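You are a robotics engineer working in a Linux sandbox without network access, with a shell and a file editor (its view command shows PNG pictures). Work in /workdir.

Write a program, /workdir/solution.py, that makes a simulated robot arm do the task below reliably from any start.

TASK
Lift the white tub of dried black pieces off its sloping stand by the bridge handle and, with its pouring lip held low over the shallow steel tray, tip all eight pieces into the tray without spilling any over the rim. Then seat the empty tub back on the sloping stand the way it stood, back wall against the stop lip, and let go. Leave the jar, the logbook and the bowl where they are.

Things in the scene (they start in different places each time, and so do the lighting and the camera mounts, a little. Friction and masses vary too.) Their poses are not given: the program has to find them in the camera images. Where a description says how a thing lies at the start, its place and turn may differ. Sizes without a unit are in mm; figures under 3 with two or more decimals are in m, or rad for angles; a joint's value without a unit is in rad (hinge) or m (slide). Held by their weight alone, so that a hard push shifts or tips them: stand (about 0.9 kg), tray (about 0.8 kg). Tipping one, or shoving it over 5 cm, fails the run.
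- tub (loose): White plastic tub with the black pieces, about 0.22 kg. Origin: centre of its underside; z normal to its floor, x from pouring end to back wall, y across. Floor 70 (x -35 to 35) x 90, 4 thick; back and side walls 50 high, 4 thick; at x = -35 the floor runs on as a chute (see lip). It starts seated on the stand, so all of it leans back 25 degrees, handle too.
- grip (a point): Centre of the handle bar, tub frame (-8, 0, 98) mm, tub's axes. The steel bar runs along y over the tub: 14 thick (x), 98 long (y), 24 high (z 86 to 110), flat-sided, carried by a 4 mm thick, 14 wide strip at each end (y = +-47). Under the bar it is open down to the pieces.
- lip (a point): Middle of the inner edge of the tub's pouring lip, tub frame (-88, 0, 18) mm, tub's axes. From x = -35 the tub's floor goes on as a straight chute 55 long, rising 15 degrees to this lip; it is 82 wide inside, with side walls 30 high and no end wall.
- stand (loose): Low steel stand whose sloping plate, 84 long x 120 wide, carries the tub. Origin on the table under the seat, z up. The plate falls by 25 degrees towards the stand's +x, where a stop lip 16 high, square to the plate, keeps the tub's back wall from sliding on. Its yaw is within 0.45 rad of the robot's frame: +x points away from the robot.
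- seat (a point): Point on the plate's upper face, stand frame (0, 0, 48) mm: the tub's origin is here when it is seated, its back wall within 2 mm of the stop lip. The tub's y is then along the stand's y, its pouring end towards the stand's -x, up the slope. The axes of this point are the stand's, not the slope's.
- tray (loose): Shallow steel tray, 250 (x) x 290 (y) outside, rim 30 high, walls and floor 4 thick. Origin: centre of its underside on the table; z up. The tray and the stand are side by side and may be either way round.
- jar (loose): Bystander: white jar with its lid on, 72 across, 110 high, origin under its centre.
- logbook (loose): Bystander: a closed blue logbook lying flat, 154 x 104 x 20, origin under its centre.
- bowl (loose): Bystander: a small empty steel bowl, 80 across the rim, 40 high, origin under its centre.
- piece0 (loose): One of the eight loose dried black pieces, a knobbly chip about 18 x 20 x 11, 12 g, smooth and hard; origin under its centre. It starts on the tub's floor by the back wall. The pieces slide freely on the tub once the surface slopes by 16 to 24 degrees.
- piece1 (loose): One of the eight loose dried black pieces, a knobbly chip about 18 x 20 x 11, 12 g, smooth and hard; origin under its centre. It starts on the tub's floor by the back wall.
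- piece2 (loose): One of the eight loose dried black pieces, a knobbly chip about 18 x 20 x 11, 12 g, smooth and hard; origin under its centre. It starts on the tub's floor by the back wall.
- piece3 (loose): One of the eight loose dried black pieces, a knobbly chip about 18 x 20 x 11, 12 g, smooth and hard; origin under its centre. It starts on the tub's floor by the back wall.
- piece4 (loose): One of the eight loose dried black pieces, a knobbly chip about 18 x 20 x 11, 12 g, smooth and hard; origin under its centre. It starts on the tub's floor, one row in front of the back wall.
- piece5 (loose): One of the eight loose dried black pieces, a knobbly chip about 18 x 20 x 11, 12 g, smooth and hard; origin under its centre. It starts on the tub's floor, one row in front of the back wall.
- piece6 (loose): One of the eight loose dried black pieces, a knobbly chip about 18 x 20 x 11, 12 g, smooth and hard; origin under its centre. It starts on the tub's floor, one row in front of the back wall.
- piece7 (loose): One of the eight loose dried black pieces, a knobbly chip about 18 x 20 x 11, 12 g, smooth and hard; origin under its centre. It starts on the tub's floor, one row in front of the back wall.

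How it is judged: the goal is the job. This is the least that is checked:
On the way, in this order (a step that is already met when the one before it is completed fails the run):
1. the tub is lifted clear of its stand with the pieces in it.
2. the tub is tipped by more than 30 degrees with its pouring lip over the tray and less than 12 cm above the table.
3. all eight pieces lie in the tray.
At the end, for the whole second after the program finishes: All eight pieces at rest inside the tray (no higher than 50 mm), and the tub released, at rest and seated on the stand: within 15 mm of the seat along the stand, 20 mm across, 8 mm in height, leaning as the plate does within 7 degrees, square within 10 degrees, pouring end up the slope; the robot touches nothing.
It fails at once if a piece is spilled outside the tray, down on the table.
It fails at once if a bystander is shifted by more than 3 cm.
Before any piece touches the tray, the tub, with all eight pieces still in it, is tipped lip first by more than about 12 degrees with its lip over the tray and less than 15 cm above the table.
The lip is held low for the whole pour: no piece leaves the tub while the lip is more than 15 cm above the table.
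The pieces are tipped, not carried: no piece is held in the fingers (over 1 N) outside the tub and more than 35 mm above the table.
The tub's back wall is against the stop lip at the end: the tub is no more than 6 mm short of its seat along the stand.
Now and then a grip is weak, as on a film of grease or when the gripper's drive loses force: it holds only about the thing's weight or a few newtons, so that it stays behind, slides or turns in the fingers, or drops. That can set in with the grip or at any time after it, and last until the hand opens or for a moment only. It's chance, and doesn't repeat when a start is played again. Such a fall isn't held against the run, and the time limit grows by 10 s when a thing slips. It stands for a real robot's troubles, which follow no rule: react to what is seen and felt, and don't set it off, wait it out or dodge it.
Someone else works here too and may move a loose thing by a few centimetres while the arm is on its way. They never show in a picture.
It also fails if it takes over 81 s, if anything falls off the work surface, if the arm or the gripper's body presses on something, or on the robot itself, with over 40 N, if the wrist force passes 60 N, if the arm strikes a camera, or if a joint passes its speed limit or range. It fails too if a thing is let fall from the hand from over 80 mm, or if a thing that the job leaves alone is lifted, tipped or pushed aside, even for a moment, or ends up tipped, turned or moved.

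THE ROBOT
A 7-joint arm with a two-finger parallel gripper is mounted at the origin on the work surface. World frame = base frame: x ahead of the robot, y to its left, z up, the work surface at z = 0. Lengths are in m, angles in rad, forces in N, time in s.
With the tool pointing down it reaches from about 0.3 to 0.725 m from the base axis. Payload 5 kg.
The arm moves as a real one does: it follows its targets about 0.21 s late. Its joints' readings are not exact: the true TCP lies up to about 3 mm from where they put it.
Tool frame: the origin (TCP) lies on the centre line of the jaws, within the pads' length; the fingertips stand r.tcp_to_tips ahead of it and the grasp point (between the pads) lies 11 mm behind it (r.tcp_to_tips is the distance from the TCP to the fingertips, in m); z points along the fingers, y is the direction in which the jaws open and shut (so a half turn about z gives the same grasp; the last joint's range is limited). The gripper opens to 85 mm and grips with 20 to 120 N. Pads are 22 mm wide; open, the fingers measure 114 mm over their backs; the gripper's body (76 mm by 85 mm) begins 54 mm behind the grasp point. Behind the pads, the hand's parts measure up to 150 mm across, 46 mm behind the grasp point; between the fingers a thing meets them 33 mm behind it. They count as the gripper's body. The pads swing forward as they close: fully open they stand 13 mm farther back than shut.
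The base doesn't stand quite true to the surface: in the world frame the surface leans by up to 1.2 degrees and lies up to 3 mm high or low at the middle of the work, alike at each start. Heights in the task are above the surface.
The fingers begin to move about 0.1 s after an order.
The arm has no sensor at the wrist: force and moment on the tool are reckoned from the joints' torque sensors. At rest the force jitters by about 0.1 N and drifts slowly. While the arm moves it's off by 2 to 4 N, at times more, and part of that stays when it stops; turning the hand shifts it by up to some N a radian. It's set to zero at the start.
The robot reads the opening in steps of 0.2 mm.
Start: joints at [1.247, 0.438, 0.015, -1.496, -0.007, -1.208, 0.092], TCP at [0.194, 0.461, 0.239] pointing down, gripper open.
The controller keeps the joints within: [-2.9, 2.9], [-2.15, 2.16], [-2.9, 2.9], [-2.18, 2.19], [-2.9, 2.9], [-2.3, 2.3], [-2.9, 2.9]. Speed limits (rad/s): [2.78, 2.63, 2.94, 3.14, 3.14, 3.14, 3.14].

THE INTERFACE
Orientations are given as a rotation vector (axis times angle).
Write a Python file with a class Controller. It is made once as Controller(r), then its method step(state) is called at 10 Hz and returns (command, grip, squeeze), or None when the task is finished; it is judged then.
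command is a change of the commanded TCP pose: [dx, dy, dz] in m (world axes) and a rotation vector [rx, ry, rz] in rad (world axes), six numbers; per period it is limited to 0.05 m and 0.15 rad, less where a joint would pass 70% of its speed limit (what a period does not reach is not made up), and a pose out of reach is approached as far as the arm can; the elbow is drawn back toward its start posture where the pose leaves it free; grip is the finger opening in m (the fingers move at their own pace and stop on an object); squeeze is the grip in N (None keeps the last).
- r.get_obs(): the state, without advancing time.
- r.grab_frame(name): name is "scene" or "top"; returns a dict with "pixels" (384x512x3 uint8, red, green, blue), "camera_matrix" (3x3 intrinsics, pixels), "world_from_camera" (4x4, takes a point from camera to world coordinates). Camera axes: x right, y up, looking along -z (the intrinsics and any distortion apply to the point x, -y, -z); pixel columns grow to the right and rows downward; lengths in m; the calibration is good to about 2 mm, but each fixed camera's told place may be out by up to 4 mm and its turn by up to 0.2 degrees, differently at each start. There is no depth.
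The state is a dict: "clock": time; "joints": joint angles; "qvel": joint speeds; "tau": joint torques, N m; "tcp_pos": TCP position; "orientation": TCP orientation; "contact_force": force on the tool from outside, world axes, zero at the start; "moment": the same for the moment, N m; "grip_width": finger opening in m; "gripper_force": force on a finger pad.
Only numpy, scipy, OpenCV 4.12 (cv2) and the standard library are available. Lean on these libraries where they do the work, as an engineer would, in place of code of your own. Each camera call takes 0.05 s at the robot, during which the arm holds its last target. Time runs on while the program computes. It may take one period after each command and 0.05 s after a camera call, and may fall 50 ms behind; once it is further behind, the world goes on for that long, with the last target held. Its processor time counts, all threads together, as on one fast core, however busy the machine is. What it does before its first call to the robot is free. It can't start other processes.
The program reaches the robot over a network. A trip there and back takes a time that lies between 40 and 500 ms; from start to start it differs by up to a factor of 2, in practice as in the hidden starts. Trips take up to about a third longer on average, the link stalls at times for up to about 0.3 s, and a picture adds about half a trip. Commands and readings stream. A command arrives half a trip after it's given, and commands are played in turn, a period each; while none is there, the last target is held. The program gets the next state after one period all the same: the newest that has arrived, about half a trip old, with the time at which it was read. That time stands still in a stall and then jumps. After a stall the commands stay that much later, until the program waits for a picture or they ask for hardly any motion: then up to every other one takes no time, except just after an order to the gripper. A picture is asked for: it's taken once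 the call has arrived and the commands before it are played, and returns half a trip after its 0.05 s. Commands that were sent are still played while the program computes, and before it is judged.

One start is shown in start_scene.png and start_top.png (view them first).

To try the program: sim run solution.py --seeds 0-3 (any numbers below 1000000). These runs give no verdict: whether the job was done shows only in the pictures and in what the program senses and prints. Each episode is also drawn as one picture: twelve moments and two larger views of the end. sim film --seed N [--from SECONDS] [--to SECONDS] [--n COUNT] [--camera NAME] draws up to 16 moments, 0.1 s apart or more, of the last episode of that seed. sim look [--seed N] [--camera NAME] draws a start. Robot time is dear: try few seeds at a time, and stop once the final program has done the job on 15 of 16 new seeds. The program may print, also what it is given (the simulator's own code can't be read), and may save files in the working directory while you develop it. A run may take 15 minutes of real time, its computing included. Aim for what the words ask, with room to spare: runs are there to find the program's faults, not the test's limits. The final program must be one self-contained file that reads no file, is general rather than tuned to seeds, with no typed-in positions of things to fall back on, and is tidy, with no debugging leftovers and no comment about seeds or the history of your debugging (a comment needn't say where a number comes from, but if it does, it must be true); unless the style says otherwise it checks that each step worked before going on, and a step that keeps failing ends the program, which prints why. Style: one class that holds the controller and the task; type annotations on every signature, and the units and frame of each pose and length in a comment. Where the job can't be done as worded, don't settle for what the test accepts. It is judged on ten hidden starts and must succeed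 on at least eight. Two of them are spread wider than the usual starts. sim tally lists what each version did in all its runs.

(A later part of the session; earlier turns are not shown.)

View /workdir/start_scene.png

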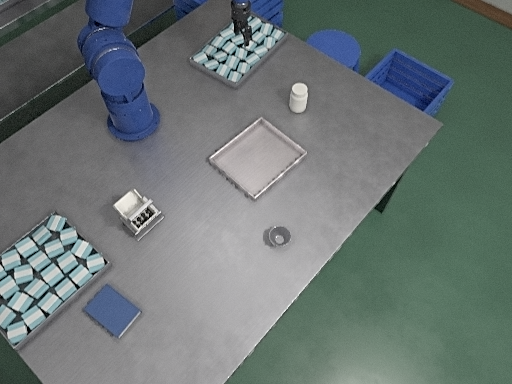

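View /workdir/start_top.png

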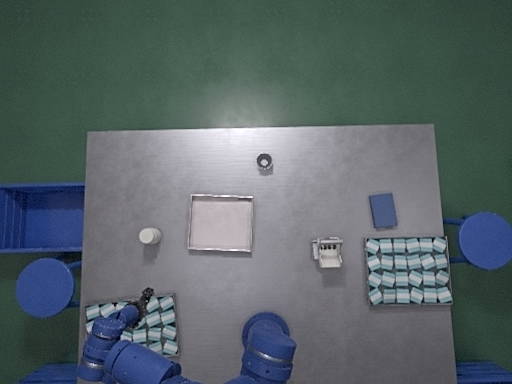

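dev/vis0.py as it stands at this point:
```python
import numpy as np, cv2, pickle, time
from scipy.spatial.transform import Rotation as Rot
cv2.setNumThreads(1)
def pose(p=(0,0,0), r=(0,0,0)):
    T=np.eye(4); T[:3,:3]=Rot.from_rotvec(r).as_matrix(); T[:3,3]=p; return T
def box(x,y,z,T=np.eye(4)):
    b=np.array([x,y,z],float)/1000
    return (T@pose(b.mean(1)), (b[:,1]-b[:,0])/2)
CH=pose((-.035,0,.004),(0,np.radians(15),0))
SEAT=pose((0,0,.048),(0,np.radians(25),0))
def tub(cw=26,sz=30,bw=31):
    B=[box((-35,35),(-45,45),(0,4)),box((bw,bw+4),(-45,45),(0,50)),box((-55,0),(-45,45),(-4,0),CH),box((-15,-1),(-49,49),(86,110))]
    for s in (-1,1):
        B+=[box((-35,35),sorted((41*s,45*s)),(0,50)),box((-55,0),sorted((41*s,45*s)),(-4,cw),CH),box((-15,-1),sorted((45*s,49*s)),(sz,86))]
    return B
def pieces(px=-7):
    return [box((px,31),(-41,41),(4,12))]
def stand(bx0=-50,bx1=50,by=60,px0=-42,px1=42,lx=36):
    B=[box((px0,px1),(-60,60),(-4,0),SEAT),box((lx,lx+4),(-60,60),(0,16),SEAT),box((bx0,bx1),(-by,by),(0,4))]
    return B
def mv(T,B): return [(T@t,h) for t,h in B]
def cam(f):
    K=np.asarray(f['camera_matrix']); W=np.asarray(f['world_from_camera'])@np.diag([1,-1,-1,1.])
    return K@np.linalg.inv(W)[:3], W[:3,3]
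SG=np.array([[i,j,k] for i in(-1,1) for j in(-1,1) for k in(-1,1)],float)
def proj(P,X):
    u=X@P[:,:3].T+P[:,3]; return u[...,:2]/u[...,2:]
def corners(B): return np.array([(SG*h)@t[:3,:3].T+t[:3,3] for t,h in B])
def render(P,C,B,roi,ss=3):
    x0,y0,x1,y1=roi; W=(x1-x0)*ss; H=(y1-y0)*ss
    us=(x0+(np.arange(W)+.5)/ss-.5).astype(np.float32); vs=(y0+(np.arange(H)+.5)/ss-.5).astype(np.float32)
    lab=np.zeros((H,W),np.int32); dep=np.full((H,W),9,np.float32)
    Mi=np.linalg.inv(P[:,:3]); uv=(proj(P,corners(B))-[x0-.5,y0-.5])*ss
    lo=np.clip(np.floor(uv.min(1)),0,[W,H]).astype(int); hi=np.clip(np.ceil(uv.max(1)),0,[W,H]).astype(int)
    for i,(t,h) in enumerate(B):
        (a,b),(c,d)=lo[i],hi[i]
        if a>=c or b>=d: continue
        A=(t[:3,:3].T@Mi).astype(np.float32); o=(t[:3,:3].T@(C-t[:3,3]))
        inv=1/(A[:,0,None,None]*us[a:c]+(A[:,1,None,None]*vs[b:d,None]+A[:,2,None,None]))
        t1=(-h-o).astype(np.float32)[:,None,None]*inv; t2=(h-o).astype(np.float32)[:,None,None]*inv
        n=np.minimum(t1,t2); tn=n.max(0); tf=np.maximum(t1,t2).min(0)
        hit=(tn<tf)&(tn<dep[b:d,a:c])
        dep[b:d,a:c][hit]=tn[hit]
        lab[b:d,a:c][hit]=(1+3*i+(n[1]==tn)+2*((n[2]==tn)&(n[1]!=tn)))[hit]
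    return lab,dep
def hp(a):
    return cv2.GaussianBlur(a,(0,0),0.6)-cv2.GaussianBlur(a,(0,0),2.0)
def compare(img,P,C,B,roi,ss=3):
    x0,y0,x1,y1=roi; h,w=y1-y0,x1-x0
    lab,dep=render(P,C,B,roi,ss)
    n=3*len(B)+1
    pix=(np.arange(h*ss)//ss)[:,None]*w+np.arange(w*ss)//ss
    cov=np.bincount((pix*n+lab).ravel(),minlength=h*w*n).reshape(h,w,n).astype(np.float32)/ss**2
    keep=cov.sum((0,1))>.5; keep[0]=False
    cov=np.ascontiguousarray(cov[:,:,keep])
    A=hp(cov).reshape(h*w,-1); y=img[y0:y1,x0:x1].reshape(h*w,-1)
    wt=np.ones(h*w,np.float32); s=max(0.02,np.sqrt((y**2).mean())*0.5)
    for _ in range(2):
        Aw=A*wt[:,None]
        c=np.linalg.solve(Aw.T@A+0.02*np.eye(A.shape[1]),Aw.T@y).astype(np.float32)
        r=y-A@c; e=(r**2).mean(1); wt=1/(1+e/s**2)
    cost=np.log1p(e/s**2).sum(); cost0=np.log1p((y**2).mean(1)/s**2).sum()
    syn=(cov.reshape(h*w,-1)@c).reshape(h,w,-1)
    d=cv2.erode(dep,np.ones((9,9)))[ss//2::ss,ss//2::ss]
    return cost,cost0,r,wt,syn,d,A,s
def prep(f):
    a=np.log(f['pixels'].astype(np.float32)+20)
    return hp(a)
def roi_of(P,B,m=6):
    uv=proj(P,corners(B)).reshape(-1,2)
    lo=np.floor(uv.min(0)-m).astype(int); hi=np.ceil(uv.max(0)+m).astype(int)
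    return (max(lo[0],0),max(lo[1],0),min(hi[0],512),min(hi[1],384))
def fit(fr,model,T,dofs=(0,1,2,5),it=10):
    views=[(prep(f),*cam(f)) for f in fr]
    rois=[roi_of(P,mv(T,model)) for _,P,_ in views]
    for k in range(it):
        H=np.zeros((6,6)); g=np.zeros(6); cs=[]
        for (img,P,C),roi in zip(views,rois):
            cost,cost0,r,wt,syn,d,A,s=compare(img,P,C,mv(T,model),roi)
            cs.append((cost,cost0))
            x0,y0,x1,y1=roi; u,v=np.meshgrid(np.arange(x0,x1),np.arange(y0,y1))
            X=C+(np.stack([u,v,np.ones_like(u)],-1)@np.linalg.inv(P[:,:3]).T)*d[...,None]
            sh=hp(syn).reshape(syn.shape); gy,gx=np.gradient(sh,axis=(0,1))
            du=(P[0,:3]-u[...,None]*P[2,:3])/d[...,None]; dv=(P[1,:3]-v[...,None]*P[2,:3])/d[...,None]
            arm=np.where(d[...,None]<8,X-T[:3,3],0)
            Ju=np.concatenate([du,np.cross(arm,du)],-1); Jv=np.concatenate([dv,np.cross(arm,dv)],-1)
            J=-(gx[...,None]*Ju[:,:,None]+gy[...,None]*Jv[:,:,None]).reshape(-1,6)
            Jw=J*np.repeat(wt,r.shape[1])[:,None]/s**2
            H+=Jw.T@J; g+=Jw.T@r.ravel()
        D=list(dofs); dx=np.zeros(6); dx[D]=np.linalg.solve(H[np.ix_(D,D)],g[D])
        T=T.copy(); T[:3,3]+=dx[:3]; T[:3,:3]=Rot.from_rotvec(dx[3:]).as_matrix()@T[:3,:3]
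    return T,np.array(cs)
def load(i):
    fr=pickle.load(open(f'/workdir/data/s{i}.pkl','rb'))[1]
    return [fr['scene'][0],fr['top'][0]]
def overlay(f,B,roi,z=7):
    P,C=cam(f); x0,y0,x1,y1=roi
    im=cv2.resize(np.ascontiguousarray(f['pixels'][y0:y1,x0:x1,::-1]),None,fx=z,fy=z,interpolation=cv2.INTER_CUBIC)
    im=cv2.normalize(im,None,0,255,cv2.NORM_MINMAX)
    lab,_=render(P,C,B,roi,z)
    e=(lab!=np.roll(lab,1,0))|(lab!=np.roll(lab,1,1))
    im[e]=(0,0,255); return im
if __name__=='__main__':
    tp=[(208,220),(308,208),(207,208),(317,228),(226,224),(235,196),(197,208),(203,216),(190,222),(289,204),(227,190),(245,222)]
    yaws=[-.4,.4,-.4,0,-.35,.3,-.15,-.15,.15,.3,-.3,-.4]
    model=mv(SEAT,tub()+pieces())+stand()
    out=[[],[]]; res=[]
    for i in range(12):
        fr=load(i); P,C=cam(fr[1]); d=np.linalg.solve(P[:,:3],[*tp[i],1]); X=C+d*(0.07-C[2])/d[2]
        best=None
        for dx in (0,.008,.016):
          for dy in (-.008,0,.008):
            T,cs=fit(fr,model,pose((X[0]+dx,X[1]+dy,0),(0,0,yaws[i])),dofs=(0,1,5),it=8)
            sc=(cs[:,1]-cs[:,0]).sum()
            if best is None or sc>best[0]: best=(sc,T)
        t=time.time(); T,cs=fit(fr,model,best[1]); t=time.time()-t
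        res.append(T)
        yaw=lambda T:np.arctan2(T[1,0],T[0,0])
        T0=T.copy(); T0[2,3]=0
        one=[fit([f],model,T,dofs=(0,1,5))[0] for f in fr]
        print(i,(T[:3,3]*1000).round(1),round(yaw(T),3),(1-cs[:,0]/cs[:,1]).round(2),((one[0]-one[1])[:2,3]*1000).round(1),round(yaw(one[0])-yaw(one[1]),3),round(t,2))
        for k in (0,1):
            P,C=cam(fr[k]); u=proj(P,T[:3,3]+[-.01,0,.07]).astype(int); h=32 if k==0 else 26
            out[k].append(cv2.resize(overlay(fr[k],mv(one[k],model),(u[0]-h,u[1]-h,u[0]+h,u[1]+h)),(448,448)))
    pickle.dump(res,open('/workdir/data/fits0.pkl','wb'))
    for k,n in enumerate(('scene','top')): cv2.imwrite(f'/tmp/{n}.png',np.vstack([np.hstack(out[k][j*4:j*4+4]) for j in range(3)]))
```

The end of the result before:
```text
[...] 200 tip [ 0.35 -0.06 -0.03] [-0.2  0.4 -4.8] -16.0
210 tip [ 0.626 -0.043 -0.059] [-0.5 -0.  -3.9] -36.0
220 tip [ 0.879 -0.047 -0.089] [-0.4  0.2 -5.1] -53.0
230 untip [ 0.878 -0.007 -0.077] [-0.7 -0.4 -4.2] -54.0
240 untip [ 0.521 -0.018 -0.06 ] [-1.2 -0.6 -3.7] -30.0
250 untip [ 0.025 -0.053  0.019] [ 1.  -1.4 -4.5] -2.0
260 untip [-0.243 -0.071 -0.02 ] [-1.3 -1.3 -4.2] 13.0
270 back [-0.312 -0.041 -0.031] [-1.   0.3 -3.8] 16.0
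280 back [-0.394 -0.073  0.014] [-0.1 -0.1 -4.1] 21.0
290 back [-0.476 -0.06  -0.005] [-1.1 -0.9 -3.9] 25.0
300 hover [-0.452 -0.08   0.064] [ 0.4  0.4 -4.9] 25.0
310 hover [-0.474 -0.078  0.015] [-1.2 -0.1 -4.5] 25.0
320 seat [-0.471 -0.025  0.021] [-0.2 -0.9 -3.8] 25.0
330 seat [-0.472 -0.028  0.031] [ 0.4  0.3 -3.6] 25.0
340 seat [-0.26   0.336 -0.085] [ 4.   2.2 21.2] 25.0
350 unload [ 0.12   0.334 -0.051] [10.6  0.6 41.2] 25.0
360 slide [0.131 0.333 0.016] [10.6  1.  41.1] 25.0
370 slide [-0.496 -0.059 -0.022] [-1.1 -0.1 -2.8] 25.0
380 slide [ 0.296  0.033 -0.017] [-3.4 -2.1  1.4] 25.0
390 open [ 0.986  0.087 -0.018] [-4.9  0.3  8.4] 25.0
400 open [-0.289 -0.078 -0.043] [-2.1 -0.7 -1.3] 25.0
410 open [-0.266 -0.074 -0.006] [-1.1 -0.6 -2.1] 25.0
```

```bash
cd /workdir; cat > dev/geo.py <<'E'
import sys; sys.path.insert(0,'/workdir/dev')
from vis0 import *
import warnings; warnings.simplefilter('ignore')
g=dict(cw=26,sz=30,bw=31,bx0=-50,bx1=50,by=66,bz=4,px0=-42,px1=42,lx=36,lt=4,ly=60,fx=-32,kx=30,gy=52,gw=4,pt=4,ppx=-7,ppz=12)
def stand(g):
    B=[box((g['px0'],g['px1']),(-60,60),(-g['pt'],0),SEAT),box((g['lx'],g['lx']+g['lt']),(-g['ly'],g['ly']),(0,16),SEAT),box((g['bx0'],g['bx1']),(-g['by'],g['by']),(0,g['bz']))]
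    w=g['gw']
    for s in(-1,1):
        for x in (g['fx'],g['kx']): B.append(box((x-w,x+w),(s*g['gy']-w,s*g['gy']+w),(g['bz'],44-.466*x)))
    return B
def full(g): return mv(SEAT,tub(g['cw'],g['sz'],g['bw'])+[box((g['ppx'],31),(-41,41),(4,g['ppz']))])+stand(g)
Ts=pickle.load(open('data/fits0.pkl','rb'))
items=[]
for i in range(12):
    for f in load(i):
        T=Ts[i].copy();T[2,3]=0.002; items.append([f,full,T])
pics=pickle.load(open('data/explore.pkl','rb'))[1]
for k in (5,6,7,8):
    for f in pics[k][1]: items.append([f,stand,Ts[3].copy()])
def refit(ms):
    for it in items:
        m=it[1](g); best=None
        for d in ([(0,0),(.006,0),(-.006,0),(0,.006),(0,-.006)] if ms else [(0,0)]):
            T,cs=fit([it[0]],m,pose((*d,0))@it[2],dofs=(0,1,5),it=7); s=cs[0,1]-cs[0,0]
            if best is None or s>best[0]: best=(s,T)
        it[2]=best[1]
for it in items: 
    P,C=cam(it[0]); it+= [prep(it[0]),P,C,roi_of(P,mv(it[2],it[1](g)),9)]
def total(g):
    ms={full:full(g),stand:stand(g)}
    return sum(compare(it[3],it[4],it[5],mv(it[2],ms[it[1]]),it[6])[0] for it in items)
for rnd in range(3):
    refit(True); cur=total(g)
    for k in g:
        for st in ((4,2) if rnd==0 else (2,1)):
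            for s in (st,-st):
                while True:
                    h=dict(g); h[k]+=s
                    if k in('gw','bz','lt','pt') and h[k]<2: break
                    c=total(h)
                    if c<cur: cur=c; g[k]=h[k]
                    else: break
    print(round(cur),g,flush=True)
yaw=lambda T:np.arctan2(T[1,0],T[0,0])
for i in range(16): a,b=items[2*i][2],items[2*i+1][2]; print(i,((a-b)[:2,3]*1000).round(1),round(yaw(a)-yaw(b),3),(a[:2,3]*1000).round(1))
out=[]
for it in items[24:26]+items[28:30]+[items[k] for k in (2,10,16,18)]:
    u=proj(it[4],it[2][:3,3]+[0,0,.04]).astype(int);h=26; roi=(u[0]-h,u[1]-h,u[0]+h,u[1]+h)
    out+=[overlay(it[0],[(pose((9,9,0)),np.ones(3)*.001)],roi,9),overlay(it[0],mv(it[2],it[1](g)),roi,9)]
cv2.imwrite('/tmp/z.png',np.vstack([np.hstack(out[j*4:j*4+4]) for j in range(4)]))
E
export OMP_NUM_THREADS=1 OPENBLAS_NUM_THREADS=1; time python3 dev/geo.py
```

View /tmp/z.png

```text
39881 {'cw': 30, 'sz': 28, 'bw': 31, 'bx0': -48, 'bx1': 48, 'by': 66, 'bz': 4, 'px0': -42, 'px1': 42, 'lx': 34, 'lt': 6, 'ly': 60, 'fx': -32, 'kx': 30, 'gy': 56, 'gw': 8, 'pt': 8, 'ppx': -3, 'ppz': 12}
38766 {'cw': 30, 'sz': 28, 'bw': 31, 'bx0': -44, 'bx1': 48, 'by': 66, 'bz': 5, 'px0': -42, 'px1': 42, 'lx': 33, 'lt': 7, 'ly': 60, 'fx': -31, 'kx': 28, 'gy': 56, 'gw': 8, 'pt': 11, 'ppx': -2, 'ppz': 11}
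38586 {'cw': 30, 'sz': 28, 'bw': 30, 'bx0': -41, 'bx1': 48, 'by': 66, 'bz': 5, 'px0': -42, 'px1': 42, 'lx': 33, 'lt': 7, 'ly': 59, 'fx': -31, 'kx': 27, 'gy': 56, 'gw': 8, 'pt': 11, 'ppx': -2, 'ppz': 12}
0 [-9.8  5.8] -0.011 [521.  262.3]
1 [  8.3 -10.7] -0.038 [ 590.7 -191.6]
2 [-7.6  5.8] 0.016 [586.1 273. ]
3 [ 2.1 -0.8] 0.004 [ 490.1 -214.1]
4 [-3.6  2.7] 0.02 [516.5 192.8]
5 [-1.6 -6. ] 0.019 [639.  136.2]
6 [-0.8  1.1] 0.055 [596.  299.6]
7 [0.5 5.7] 0.018 [547.  309.9]
8 [ 5.3 -3.6] 0.011 [524.  317.8]
9 [-5.6 -1.2] 0.017 [ 610.2 -104.7]
10 [0.8 2.2] -0.005 [651.3 171.8]
11 [ 0.4 -2.5] -0.01 [516.3 100.8]
12 [ 5.7 -1.7] -0.002 [ 486.9 -211.4]
13 [ 5.6 -0.7] 0.002 [ 486.9 -211.5]
14 [ 5.7 -0.9] -0.002 [ 487.  -211.6]
15 [ 5.7 -0.9] -0.003 [ 487.  -211.4]

real	0m40.366s
user	0m39.435s
sys	0m0.872s
```

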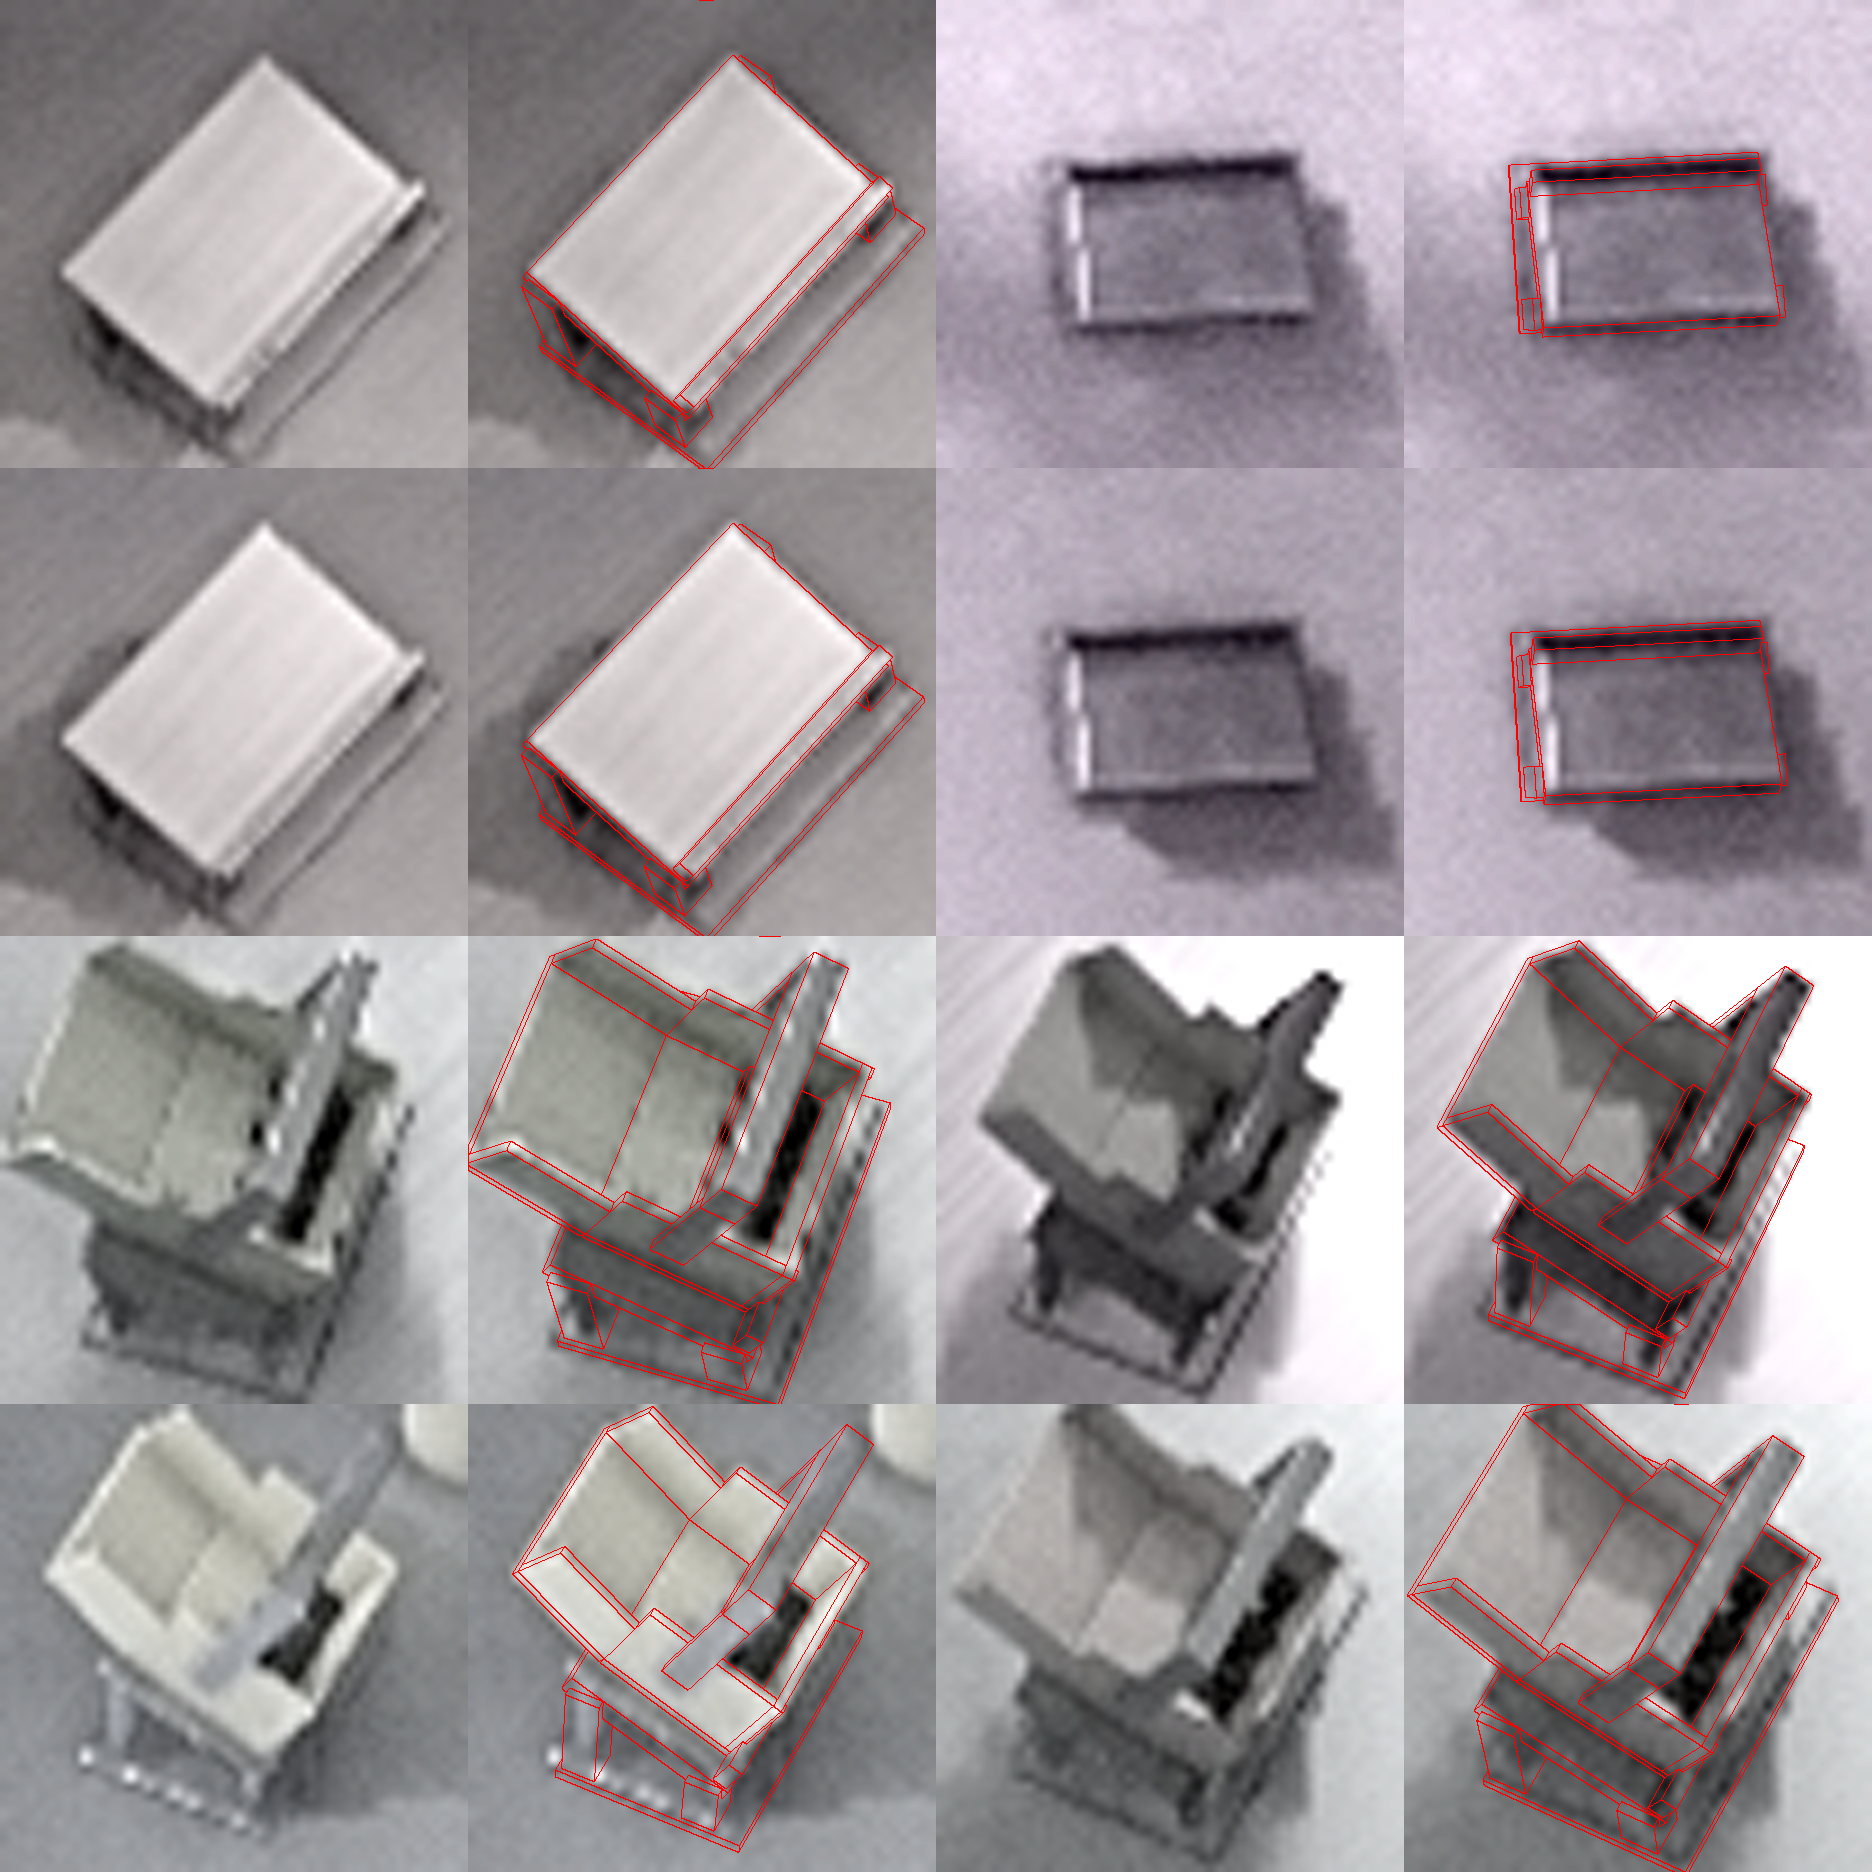

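```bash
cd /workdir; cat > solution.py <<'E'
"""Pour the pieces from the tub into the tray, then seat the tub on its stand again.

The tub, the stand and the tray are found by fitting box models to the camera pictures.
The handle leans away from the robot, and on a far stand the wrist cannot get in line with
it. So the hand comes down more steeply, rocks the tub forward on its front edge between
loosely closed jaws until the bar is square to the pads, and only then clamps. The tub is
seated the same way round: front edge down, rocked back, then nudged against the stop lip.

Conventions: lengths in m, angles in rad, forces in N, times in s, unless marked otherwise.
A pose is a 4x4 matrix that takes points from the named thing's frame to the world frame,
unless another frame is named. A model is an (n, 4, 4) stack of maps from the cube [-1, 1]^3
to the thing's frame, one for each box.
"""
from collections.abc import Generator, Sequence
from itertools import product
from typing import Any

import cv2
import numpy as np
from scipy.spatial.transform import Rotation

Array = np.ndarray
View = dict[str, Array]               # one prepared camera picture, see Controller._view
Steps = Generator[None, None, None]   # part of the task; it yields once per control period

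PERIOD = 0.1
ATTEMPTS = 4

# Tub and stand. Points are in m in the tub's frame.
SLOPE = np.radians(25)                # of the stand's plate
BAR = (-0.008, 0.0, 0.098)            # centre of the handle bar
LIP = (-0.088, 0.0, 0.018)            # middle of the pouring lip
FRONT_EDGE = (-0.035, 0.0, 0.0)       # middle of the edge that the tub rocks on
BAR_THICK, BAR_HIGH = 0.014, 0.024    # along the tub's x and z
PIECE_AREA = 2.6e-4                   # m^2 that one piece covers, seen from above

# Arm, lengths in m along its links; the offsets are along the axes of joints 2, 4 and 6.
SHOULDER_HEIGHT, UPPER_ARM, FOREARM, WRIST_TO_TCP = 0.331, 0.420, 0.341, 0.351
ELBOW_OFFSET, WRIST_OFFSET = 0.017, -0.060   # joints 2 and 4 together; joint 6
PAD_CENTRE = 0.011                    # grasp point, m behind the TCP
QUIET_POINT = 0.065                   # m along tool z from the moment's reference point

# Gripper openings in m and squeezes in N.
OPEN, CAGE, SHUT = 0.085, 0.046, 0.0
FIRM, LIGHT = 80.0, 20.0

GRIP_LEAN = np.radians(10)            # most that the tub leans back in the hand
POUR_TILT = np.radians(52)            # the chute then falls by 37 degrees
LIP_LEVEL, LIP_POUR = 0.078, 0.040    # lip's world z in m with the tub level and tipped
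LIP_AHEAD = 0.015                     # lip, m past the tray's centre in the pouring direction
SHORT_OF_SEAT = 0.008                 # m up the slope where the tub is first put down

CUBE = np.array([(*corner, 1.0) for corner in product((-1, 1), repeat=3)])
ON_TABLE, ANY_WAY = (0, 1, 5), (0, 1, 2, 3, 4, 5)   # freedoms: world x, y, z, then turns
SHADE_SCALE = 0.04                    # log brightness; larger misfits count as outliers
GOOD_FIT = 0.15                       # least share of the picture's detail a model explains


class Controller:
    """Finds the things, plans, and plays the task one control period at a time."""

    def __init__(self, r: Any) -> None:
        self.robot = r
        self._build_models()
        self.state = r.get_obs()
        self.lookout = self._tcp()          # TCP pose that leaves both cameras a free view
        self.target = self._tcp()           # TCP pose wanted at the end of this period
        self.sent = self._tcp()             # TCP pose commanded so far
        self.opening, self.squeeze = OPEN, FIRM
        self.holding = False
        self.poured = False
        self.camera_shift = {"scene": np.zeros(3), "top": np.zeros(3)}   # m, world
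        self.tub = self.stand = self.tray = np.eye(4)    # poses, as the cameras see them
        self.grasp = np.eye(4)              # TCP pose in the tub's frame
        self.felt = np.zeros(3)             # m, world: where things are felt less where seen
        self.job = self._job()

    def step(self, state: dict[str, Any]) -> tuple[Array, float, float] | None:
        """Return the TCP change (m and rad, world axes), the opening (m) and the squeeze (N)."""
        self.state = state
        try:
            next(self.job)
        except StopIteration:
            return None
        except RuntimeError as reason:
            print(f"Giving up: {reason}")
            return None
        change = self._difference(self.sent, self.target)
        self.sent = self.target
        return change, self.opening, self.squeeze

    # ------------------------------------------------------------------ the task

    def _job(self) -> Steps:
        """Do the task; after a setback (an InterruptedError), look again and start over."""
        self._first_survey()
        for _ in range(ATTEMPTS):
            try:
                yield from self._pick_up()
                if not self.poured:
                    yield from self._pour()
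                yield from self._seat()
            except InterruptedError as setback:
                print(f"{self.state['clock']:.1f} s: {setback}")
            yield from self._withdraw()
            if self._survey():
                print("Done: the pieces are in the tray and the empty tub is seated.")
                return
        raise RuntimeError(f"the job is not done after {ATTEMPTS} attempts")

    # ------------------------------------------------------------------ models

    def _build_models(self) -> None:
        """Make the box models; all sizes here are in mm, in each thing's own frame."""
        box = self._box
        self.seat = self._pose((0, 0, 0.048), (0, SLOPE, 0))   # seated tub, stand frame
        chute = self._pose((-0.035, 0, 0.004), (0, np.radians(15), 0))   # its root, tub frame
        tub = [box((-35, 35), (-45, 45), (0, 4)), chute @ box((-55, 0), (-45, 45), (-4, 0)),
               box((31, 35), (-45, 45), (0, 50)), box((-15, -1), (-49, 49), (86, 110))]
        stand = [self.seat @ box((-42, 42), (-60, 60), (-5, 0)),
                 self.seat @ box((36, 41), (-60, 60), (0, 16)), box((-48, 48), (-65, 65), (0, 4))]
        tray = [box((-125, 125), (-145, 145), (0, 4))]
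        for side in (-1, 1):
            wall, leg = (41 * side, 45 * side), (48 * side, 56 * side)
            tub += [box((-35, 35), wall, (0, 50)), chute @ box((-55, 0), wall, (-4, 30)),
                    box((-15, -1), (45 * side, 49 * side), (28, 86))]
            stand += [box((-38, -30), leg, (4, 58)), box((26, 34), leg, (4, 29))]
            tray += [box((121 * side, 125 * side), (-145, 145), (0, 30)),
                     box((-125, 125), (141 * side, 145 * side), (0, 30))]
        self.tub_model, self.stand_model, self.tray_model = map(np.array, (tub, stand, tray))
        self.full_tub_model = np.array(tub + [box((-3, 31), (-41, 41), (4, 12))])
        self.loaded_stand_model = np.concatenate([self.seat @ self.full_tub_model, stand])

    def _hand_model(self) -> Array:
        """Boxes (tool frame) that cover the gripper at its present opening."""
        pad = 500 * self.state["grip_width"]   # mm from the tool's axis
        boxes = [self._box((-38, 38), (-43, 43), (-200, -65))]
        for side in (-1, 1):
            boxes += [self._box((-12, 12), (side * pad, side * (pad + 16)), (-35, 8)),
                      self._box((-19, 19), (side * pad, side * (pad + 34)), (-60, -35)),
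                      self._box((-19, 19), (0, side * (62 + pad / 3)), (-105, -60))]
        return np.array(boxes)

    @staticmethod
    def _box(*spans: tuple[float, float]) -> Array:
        """Map from the cube [-1, 1]^3 to a box (m), given its x, y and z spans in mm."""
        ends = np.array(spans) / 1000
        box = np.diag([*np.ptp(ends, axis=1) / 2, 1.0])
        box[:3, 3] = ends.mean(axis=1)
        return box

    # ------------------------------------------------------------------ vision

    def _look(self) -> list[View]:
        """Take a picture with each camera; the arm must be at rest."""
        return [self._view(self.robot.grab_frame(name), shift)
                for name, shift in self.camera_shift.items()]

    def _view(self, frame: dict[str, Any], shift: Array) -> View:
        """Prepare a picture from a camera whose told place is corrected by shift (m, world)."""
        camera = self._pose(shift) @ frame["world_from_camera"] @ np.diag([1.0, -1, -1, 1])
        projection = frame["camera_matrix"] @ np.linalg.inv(camera)[:3]   # world m to pixels
        pixels = np.asarray(frame["pixels"], np.float32)
        arm = (pixels[..., 2] > 1.5 * pixels[..., 0] + 8).astype(np.uint8)   # it is blue
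        arm = cv2.morphologyEx(arm, cv2.MORPH_OPEN, np.ones((3, 3)))
        arm = cv2.morphologyEx(arm, cv2.MORPH_CLOSE, np.ones((7, 7)))
        view = {"projection": projection, "eye": camera[:3, 3], "log": np.log(pixels + 20),
                "free": 1 - cv2.dilate(arm, np.ones((3, 3)))}
        return self._hide(view, self._tcp() @ self._hand_model())

    def _hide(self, view: View, boxes: Array) -> View:
        """The view with the pixels of the boxes (world) left out."""
        hidden = np.zeros_like(view["free"])
        for corners in self._project(view, self._corners(boxes)):
            cv2.fillConvexPoly(hidden, cv2.convexHull(np.rint(corners).astype(np.int32)), 1)
        return {**view, "free": view["free"] * (1 - cv2.dilate(hidden, np.ones((3, 3))))}

    def _window(self, view: View, boxes: Array, margin: int) -> tuple[slice, slice]:
        """Rows and columns of the picture around the boxes (world); margin in pixels."""
        pixels = self._project(view, self._corners(boxes)).reshape(-1, 2)[:, ::-1]
        size = np.array(view["free"].shape)
        low = np.clip(pixels.min(axis=0) - margin, 0, size - 8).astype(int)
        high = np.clip(pixels.max(axis=0) + margin + 2, low + 8, size).astype(int)
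        return slice(low[0], high[0]), slice(low[1], high[1])

    def _render(self, view: View, boxes: Array, window: tuple[slice, slice],
                fine: int) -> tuple[Array, Array]:
        """Cast fine x fine rays per pixel: face numbers (0 for none) and depths (m)."""
        rows, cols = ((part.start - 0.5 + (np.arange((part.stop - part.start) * fine) + 0.5) / fine)
                      .astype(np.float32) for part in window)
        faces = np.zeros((len(rows), len(cols)), np.int32)
        depth = np.full(faces.shape, 9.0, np.float32)
        to_box = np.linalg.inv(boxes)
        rays = (to_box[:, :3, :3] @ np.linalg.inv(view["projection"][:, :3])).astype(np.float32)
        eyes = (to_box[:, :3] @ [*view["eye"], 1]).astype(np.float32)
        for i, corners in enumerate(self._project(view, self._corners(boxes))):
            across = slice(*np.searchsorted(cols, (corners[:, 0].min(), corners[:, 0].max())))
            down = slice(*np.searchsorted(rows, (corners[:, 1].min(), corners[:, 1].max())))
            a, b, c = rays[i].T[..., None, None]
            eye = eyes[i][:, None, None]
            with np.errstate(divide="ignore", invalid="ignore"):
                per_unit = 1 / (a * cols[across] + (b * rows[down, None] + c))
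                middle, half = -eye * per_unit, np.abs(per_unit)
                enters, leave = middle - half, (middle + half).min(axis=0)
            enter = enters.max(axis=0)
            hit = (enter < leave) & (enter < depth[down, across])
            depth[down, across][hit] = enter[hit]
            faces[down, across][hit] = 1 + 3 * i + enters[:, hit].argmax(axis=0)
        return faces, depth

    @staticmethod
    def _detail(image: Array, free: Array) -> Array:
        """Band-pass an (h, w, n) image over its free pixels, which removes smooth lighting."""
        weight = free.astype(np.float32)[..., None]
        stack = np.concatenate([image * weight, weight], axis=2)
        sharp, soft = (cv2.GaussianBlur(stack, (size, size), sigma)
                       for size, sigma in ((3, 0.6), (9, 1.8)))
        return weight * (sharp[..., :-1] / (sharp[..., -1:] + 1e-6)
                         - soft[..., :-1] / (soft[..., -1:] + 1e-6))

    def _compare(self, view: View, boxes: Array, pivot: Array) -> tuple[Array, Array, Array]:
        """Paint the boxes (world) with the face colours that match the picture best.

        Returns the detail explained and the detail present, and the normal equations for a
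        small shift (m) and turn (rad) of the boxes about the pivot (m), all in world axes.
        """
        window, fine, count = self._window(view, boxes, 3), 3, 3 * len(boxes) + 1
        free = view["free"][window]
        faces, depth = self._render(view, boxes, window, fine)
        pixel = np.arange(free.size).reshape(free.shape).repeat(fine, 0).repeat(fine, 1)
        cover = np.bincount((pixel * count + faces).ravel(), minlength=free.size * count)
        cover = cover.reshape(*free.shape, count).astype(np.float32) / fine ** 2
        shown = cover.sum(axis=(0, 1)) > 0.5
        shown[0] = True
        basis = self._detail(cover[..., shown], free).reshape(free.size, -1)
        seen = self._detail(view["log"][window], free).reshape(free.size, 3)
        near = cv2.erode(depth, np.ones((4 * fine + 1,) * 2))[1::fine, 1::fine].ravel()
        inside = (near < 8) * free.ravel()
        ridge = np.diag([0.01] + [RIDGE] * (basis.shape[1] - 1))
        weight = inside.astype(np.float32)
        for _ in range(2):
            weighted = basis.T * weight
            painted = basis @ np.linalg.solve(weighted @ basis + ridge, weighted @ seen)
            misfit = np.mean((seen - painted) ** 2, axis=1) / SHADE_SCALE ** 2
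            weight = (inside / (1 + misfit)).astype(np.float32)
        present = np.log1p(np.mean(seen ** 2, axis=1) / SHADE_SCALE ** 2) @ inside
        explained = present - np.log1p(misfit) @ inside

        matrix = view["projection"][:, :3]
        rows, cols = np.mgrid[window].reshape(2, -1, 1)
        rays = np.hstack([cols, rows, np.ones_like(rows)]) @ np.linalg.inv(matrix).T
        levers = view["eye"] + rays * near[:, None] - pivot
        slopes = np.gradient(painted.reshape(*free.shape, 3), axis=(0, 1))
        jacobian = np.zeros((free.size, 3, 6))
        for slope, coordinate, row in zip(slopes, (rows, cols), (matrix[1], matrix[0])):
            flow = (row - coordinate * matrix[2]) / near[:, None]   # pixels per m
            jacobian -= slope.reshape(-1, 3, 1) * np.hstack([flow, np.cross(levers, flow)])[:, None]
        jacobian = jacobian.reshape(-1, 6)
        weighted = jacobian.T * (weight * cv2.erode(free, np.ones((3, 3))).ravel()).repeat(3)
        return np.array([explained, present]), weighted @ jacobian, weighted @ (seen - painted).ravel()

    def _refine(self, views: Sequence[View], model: Array, pose: Array, axes: Array,
                rounds: int) -> tuple[Array, Array]:
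        """Improve a pose along the given twists (6 x n: shift in m, turn in rad, world axes)."""
        for _ in range(rounds):
            parts = [self._compare(view, pose @ model, pose[:3, 3]) for view in views]
            detail, hessian, gradient = (sum(part) for part in zip(*parts))
            hessian = hessian + np.diag([300.0] * 3 + [0.5] * 3)
            change = axes @ np.linalg.solve(axes.T @ hessian @ axes, axes.T @ gradient)
            pose = self._moved(pose, change)
            if np.linalg.norm(change * [1, 1, 1, 0.07, 0.07, 0.07]) < 2e-4:
                break
        return pose, detail

    def _candidates(self, views: Sequence[View], model: Array, guesses: Sequence[Array],
                    span: tuple[float, float], count: int) -> list[Array]:
        """Slide each guessed pose over +-span (m, world x and y); keep the best edge matches."""
        pitch = 0.008 if max(span) > 0.2 else 0.005   # m between trial places
        grid = np.stack(np.meshgrid(*(np.arange(-s, s + 1e-6, pitch) for s in span)), axis=-1)
        shifts = grid.reshape(-1, 2).astype(np.float32)
        scores = np.zeros((len(guesses), len(shifts)))
        for view in views:
            grey = view["log"].mean(axis=2)
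            slope = cv2.Scharr(grey, -1, 1, 0) + 1j * cv2.Scharr(grey, -1, 0, 1)
            edges = slope ** 2 / (np.abs(slope) ** 2 + 1.0) * cv2.erode(view["free"], np.ones((3, 3)))
            edges = cv2.GaussianBlur(np.dstack([edges.real, edges.imag]), (0, 0), 0.8)
            for score, guess in zip(scores, guesses):
                points, turns = self._outline(view, guess @ model)
                moved = (view["projection"][:, :2] @ shifts.T).astype(np.float32)
                u, v, w = points[:, :, None] + moved[:, None, :]
                found = cv2.remap(edges, u / w, v / w, cv2.INTER_LINEAR)
                score += (turns.real @ found[..., 0] + turns.imag @ found[..., 1]) / len(turns)
        best = []
        origins = np.array([guess[:2, 3] for guess in guesses])
        for _ in range(count):
            i, j = np.unravel_index(scores.argmax(), scores.shape)
            best.append(self._pose((*shifts[j], 0)) @ guesses[i])
            for k, guess in enumerate(guesses):
                if np.trace(guess[:3, :3].T @ guesses[i][:3, :3]) > 1 + 2 * np.cos(0.17):
                    gap = shifts + origins[k] - best[-1][:2, 3]
                    scores[k, np.hypot(*gap.T) < 0.012] = -np.inf
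        return best

    def _outline(self, view: View, boxes: Array) -> tuple[Array, Array]:
        """Points on the visible edges (3 x n, homogeneous pixels) and their doubled angles."""
        window = self._window(view, boxes, 2)
        faces, depth = self._render(view, boxes, window, 1)
        turns = np.zeros(faces.shape, np.complex64)
        for face in np.flatnonzero(np.bincount(faces.ravel()) > 15):
            patch = cv2.GaussianBlur((faces == face).astype(np.float32), (3, 3), 0)
            turns += (cv2.Scharr(patch, -1, 1, 0) + 1j * cv2.Scharr(patch, -1, 0, 1)) ** 2
        rows, cols = np.nonzero(np.abs(turns) > 0.3 * np.abs(turns).max())
        some = np.linspace(0, len(rows) - 1, 150).astype(int)
        rows, cols = rows[some], cols[some]
        points = np.array([cols + window[1].start, rows + window[0].start, np.ones_like(rows)])
        points = points * cv2.erode(depth, np.ones((5, 5)))[rows, cols]
        return points.astype(np.float32), turns[rows, cols] / np.abs(turns[rows, cols])

    def _best_fit(self, views: Sequence[View], model: Array, starts: Sequence[Array],
                  freedoms: Sequence[int]) -> tuple[Array, float]:
        """Refine several poses; return the best and the share of the detail that it explains."""
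        axes = np.eye(6)[:, freedoms]
        fits = [self._refine(views, model, start, axes, 4) for start in starts]
        pose = max(fits, key=lambda fit: fit[1][0] ** 2 / (fit[1][1] + 30))[0]
        pose, (explained, present) = self._refine(views, model, pose, axes, 8)
        return pose, explained / (present + 30)

    def _nearby(self, pose: Array, step: float) -> list[Array]:
        """The pose, and the pose shifted by +-step (m) along world x and y."""
        shifts = ((0, 0), (step, 0), (-step, 0), (0, step), (0, -step))
        return [self._pose((*shift, 0)) @ pose for shift in shifts]

    def _turned(self, pose: Array, span: float, step: float) -> list[Array]:
        """The pose turned about the vertical through its origin, over +-span (rad)."""
        return [self._moved(pose, np.array([0, 0, 0, 0, 0, yaw]))
                for yaw in np.arange(-span, span + 1e-6, step)]

    # ------------------------------------------------------------------ geometry

    def _tcp(self) -> Array:
        """The measured TCP pose."""
        return self._pose(self.state["tcp_pos"], self.state["orientation"])

    @staticmethod
    def _pose(shift: Sequence[float] = (0, 0, 0), turn: Sequence[float] = (0, 0, 0)) -> Array:
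        """Pose from a position (m) and a rotation vector (rad)."""
        pose = np.eye(4)
        pose[:3, :3] = Rotation.from_rotvec(np.array(turn, float)).as_matrix()
        pose[:3, 3] = shift
        return pose

    @classmethod
    def _moved(cls, pose: Array, change: Array) -> Array:
        """The pose shifted (m) and turned about its own origin (rad), both in world axes."""
        moved = cls._pose(pose[:3, 3] + change[:3], change[3:])
        moved[:3, :3] = moved[:3, :3] @ pose[:3, :3]
        return moved

    @staticmethod
    def _difference(start: Array, end: Array) -> Array:
        """The change (m and rad, world axes) that takes one pose to another."""
        turn = Rotation.from_matrix(end[:3, :3] @ start[:3, :3].T).as_rotvec()
        return np.concatenate([end[:3, 3] - start[:3, 3], turn])

    @staticmethod
    def _corners(boxes: Array) -> Array:
        """Corners of the boxes, (n, 8, 3), in m in the boxes' frame."""
        return CUBE @ boxes[:, :3].transpose(0, 2, 1)

    @staticmethod
    def _project(view: View, points: Array) -> Array:
        """Pixel columns and rows of points (m, world)."""
        image = points @ view["projection"][:, :3].T + view["projection"][:, 3]
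        return image[..., :2] / image[..., 2:]

RIDGE = 0.1
E
cat > dev/off.py <<'E'
import sys,os,pickle,time; os.environ['OMP_NUM_THREADS']=os.environ['OPENBLAS_NUM_THREADS']='1'
sys.path[:0]=['/workdir','/workdir/dev']
import numpy as np,cv2; cv2.setNumThreads(1)
import solution as S
np.set_printoptions(precision=2,suppress=True,linewidth=200)
class Fake:
    def __init__(s,o,fr): s.o=o; s.fr=fr
    def get_obs(s): return s.o
    def grab_frame(s,n): return s.fr[n]
def ctl(i,k=0):
    o,fr=pickle.load(open(f'/workdir/data/s{i}.pkl','rb'))
    return S.Controller(Fake(o,{n:fr[n][k] for n in fr}))
yaw=lambda T:np.arctan2(T[1,0],T[0,0])
def overlay(c,v,boxes,h=34,size=440,center=None,draw=True):
    u=c._project(v,boxes[:,:3,3].mean(0) if center is None else center).astype(int); u=np.clip(u,h,[512-h,384-h])
    w=(slice(u[1]-h,u[1]+h),slice(u[0]-h,u[0]+h)); z=max(1,round(size/2/h))
    im=(np.exp(v['log'][w])-20)[:,:,::-1].copy(); im[v['free'][w]==0]*=[.5,1,1]; im[v['free'][w]==0]+=[0,30,30]
    im=cv2.resize(im,None,fx=z,fy=z,interpolation=cv2.INTER_CUBIC); im=np.clip(im*min(2,255/im.max()),0,255).astype(np.uint8)
    lab,_=c._render(v,boxes,w,z)
    if draw: im[(lab!=np.roll(lab,1,0))|(lab!=np.roll(lab,1,1))]=(0,0,255)
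    return cv2.resize(im,(size,size),interpolation=cv2.INTER_AREA)
def sheet(ims,path,n=4):
    ims=list(ims)
    while len(ims)%n: ims.append(ims[0]*0)
    cv2.imwrite(path,np.vstack([np.hstack(ims[j:j+n]) for j in range(0,len(ims),n)]))
E
cat > dev/t1.py <<'E'
from off import *
res=[]
for i in range(12):
    c=ctl(i); t=time.time(); V=c._look(); mid=c._pose((.55,0,0))
    ca=c._candidates(V,c.loaded_stand_model,c._turned(mid,.6,.12),(.25,.55),6); t1=time.time()-t
    st,q=c._best_fit(V,c.loaded_stand_model,ca,S.ON_TABLE); t2=time.time()-t
    cb=c._candidates(V,c.tray_model,c._turned(mid,1.54,.07),(.28,.5),5); t3=time.time()-t
    tr,q2=c._best_fit(V,c.tray_model,cb,S.ON_TABLE); t4=time.time()-t
    print(i,st[:2,3]*1000,round(yaw(st),2),round(q,2),[int(np.linalg.norm(x[:2,3]-st[:2,3])*1000) for x in ca],'|',tr[:2,3]*1000,round(yaw(tr),2),round(q2,2),[int(np.linalg.norm(x[:2,3]-tr[:2,3])*1000) for x in cb],np.array([t1,t2,t3,t4]))
    res.append((st,tr))
pickle.dump(res,open('/workdir/data/fits1.pkl','wb'))
E
cd dev; python3 t1.py
```

```text
0 [520.11 261.19] -0.43 0.35 [5, 5, 22, 19, 19, 13] | [ 445.89 -164.07] 0.14 0.33 [0, 16, 17, 32, 17] [0.4  0.66 2.31 2.57]
1 [ 586.86 -182.39] 0.38 0.23 [1, 10, 7, 15, 17, 12] | [404.14 309.98] -0.05 0.43 [2, 17, 14, 18, 14] [0.43 0.7  2.36 2.72]
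2 [586.18 277.56] -0.33 0.23 [11, 27, 4, 527, 19, 516] | [ 639.37 -132.37] -0.26 0.39 [16, 1, 16, 24, 31] [0.42 0.67 2.31 2.69]
3 [ 489.58 -213.83] 0.08 0.4 [2, 2, 16, 16, 13, 16] | [529.04 184.56] -0.2 0.35 [4, 16, 19, 13, 13] [0.44 0.69 2.38 2.82]
4 [518.08 185.31] -0.39 0.24 [2, 2, 17, 2, 17, 15] | [ 645.26 -204.96] -0.2 0.33 [1, 16, 15, 16, 15] [0.44 0.69 2.41 2.8 ]
5 [638.38 138.51] 0.25 0.35 [2, 10, 17, 7, 15, 13] | [ 473.71 -146.63] 0.27 0.31 [13, 15, 3, 15, 29] [0.38 0.58 2.06 2.31]
6 [595.75 299.17] -0.1 0.32 [1, 17, 18, 481, 1, 1] | [519.84 -87.13] -0.1 0.38 [3, 14, 12, 18, 18] [0.47 0.76 2.2  2.58]
7 [546.94 305.8 ] -0.15 0.37 [1, 15, 16, 15, 1, 14] | [ 552.11 -116.91] -0.28 0.4 [2, 19, 20, 17, 15] [0.36 0.57 2.11 2.48]
8 [523.64 317.9 ] 0.3 0.39 [3, 8, 14, 14, 9, 689] | [ 609.45 -285.22] -0.08 0.35 [3, 19, 17, 15, 12] [0.39 0.66 2.22 2.68]
9 [ 610.42 -103.5 ] 0.25 0.36 [2, 17, 2, 14, 17, 17] | [500.52 246.68] 0.26 0.41 [3, 18, 14, 20, 31] [0.39 0.74 2.33 2.73]
10 [648.63 172.22] -0.32 0.34 [5, 18, 5, 14, 11, 18] | [ 537.67 -219.47] 0.21 0.4 [12, 19, 20, 3, 29] [0.41 0.67 2.28 2.66]
11 [514.7  101.32] -0.43 0.32 [3, 3, 12, 12, 17, 15] | [ 439.06 -237.38] -0.22 0.29 [1, 14, 14, 17, 20] [0.4  0.64 2.21 2.58]
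```

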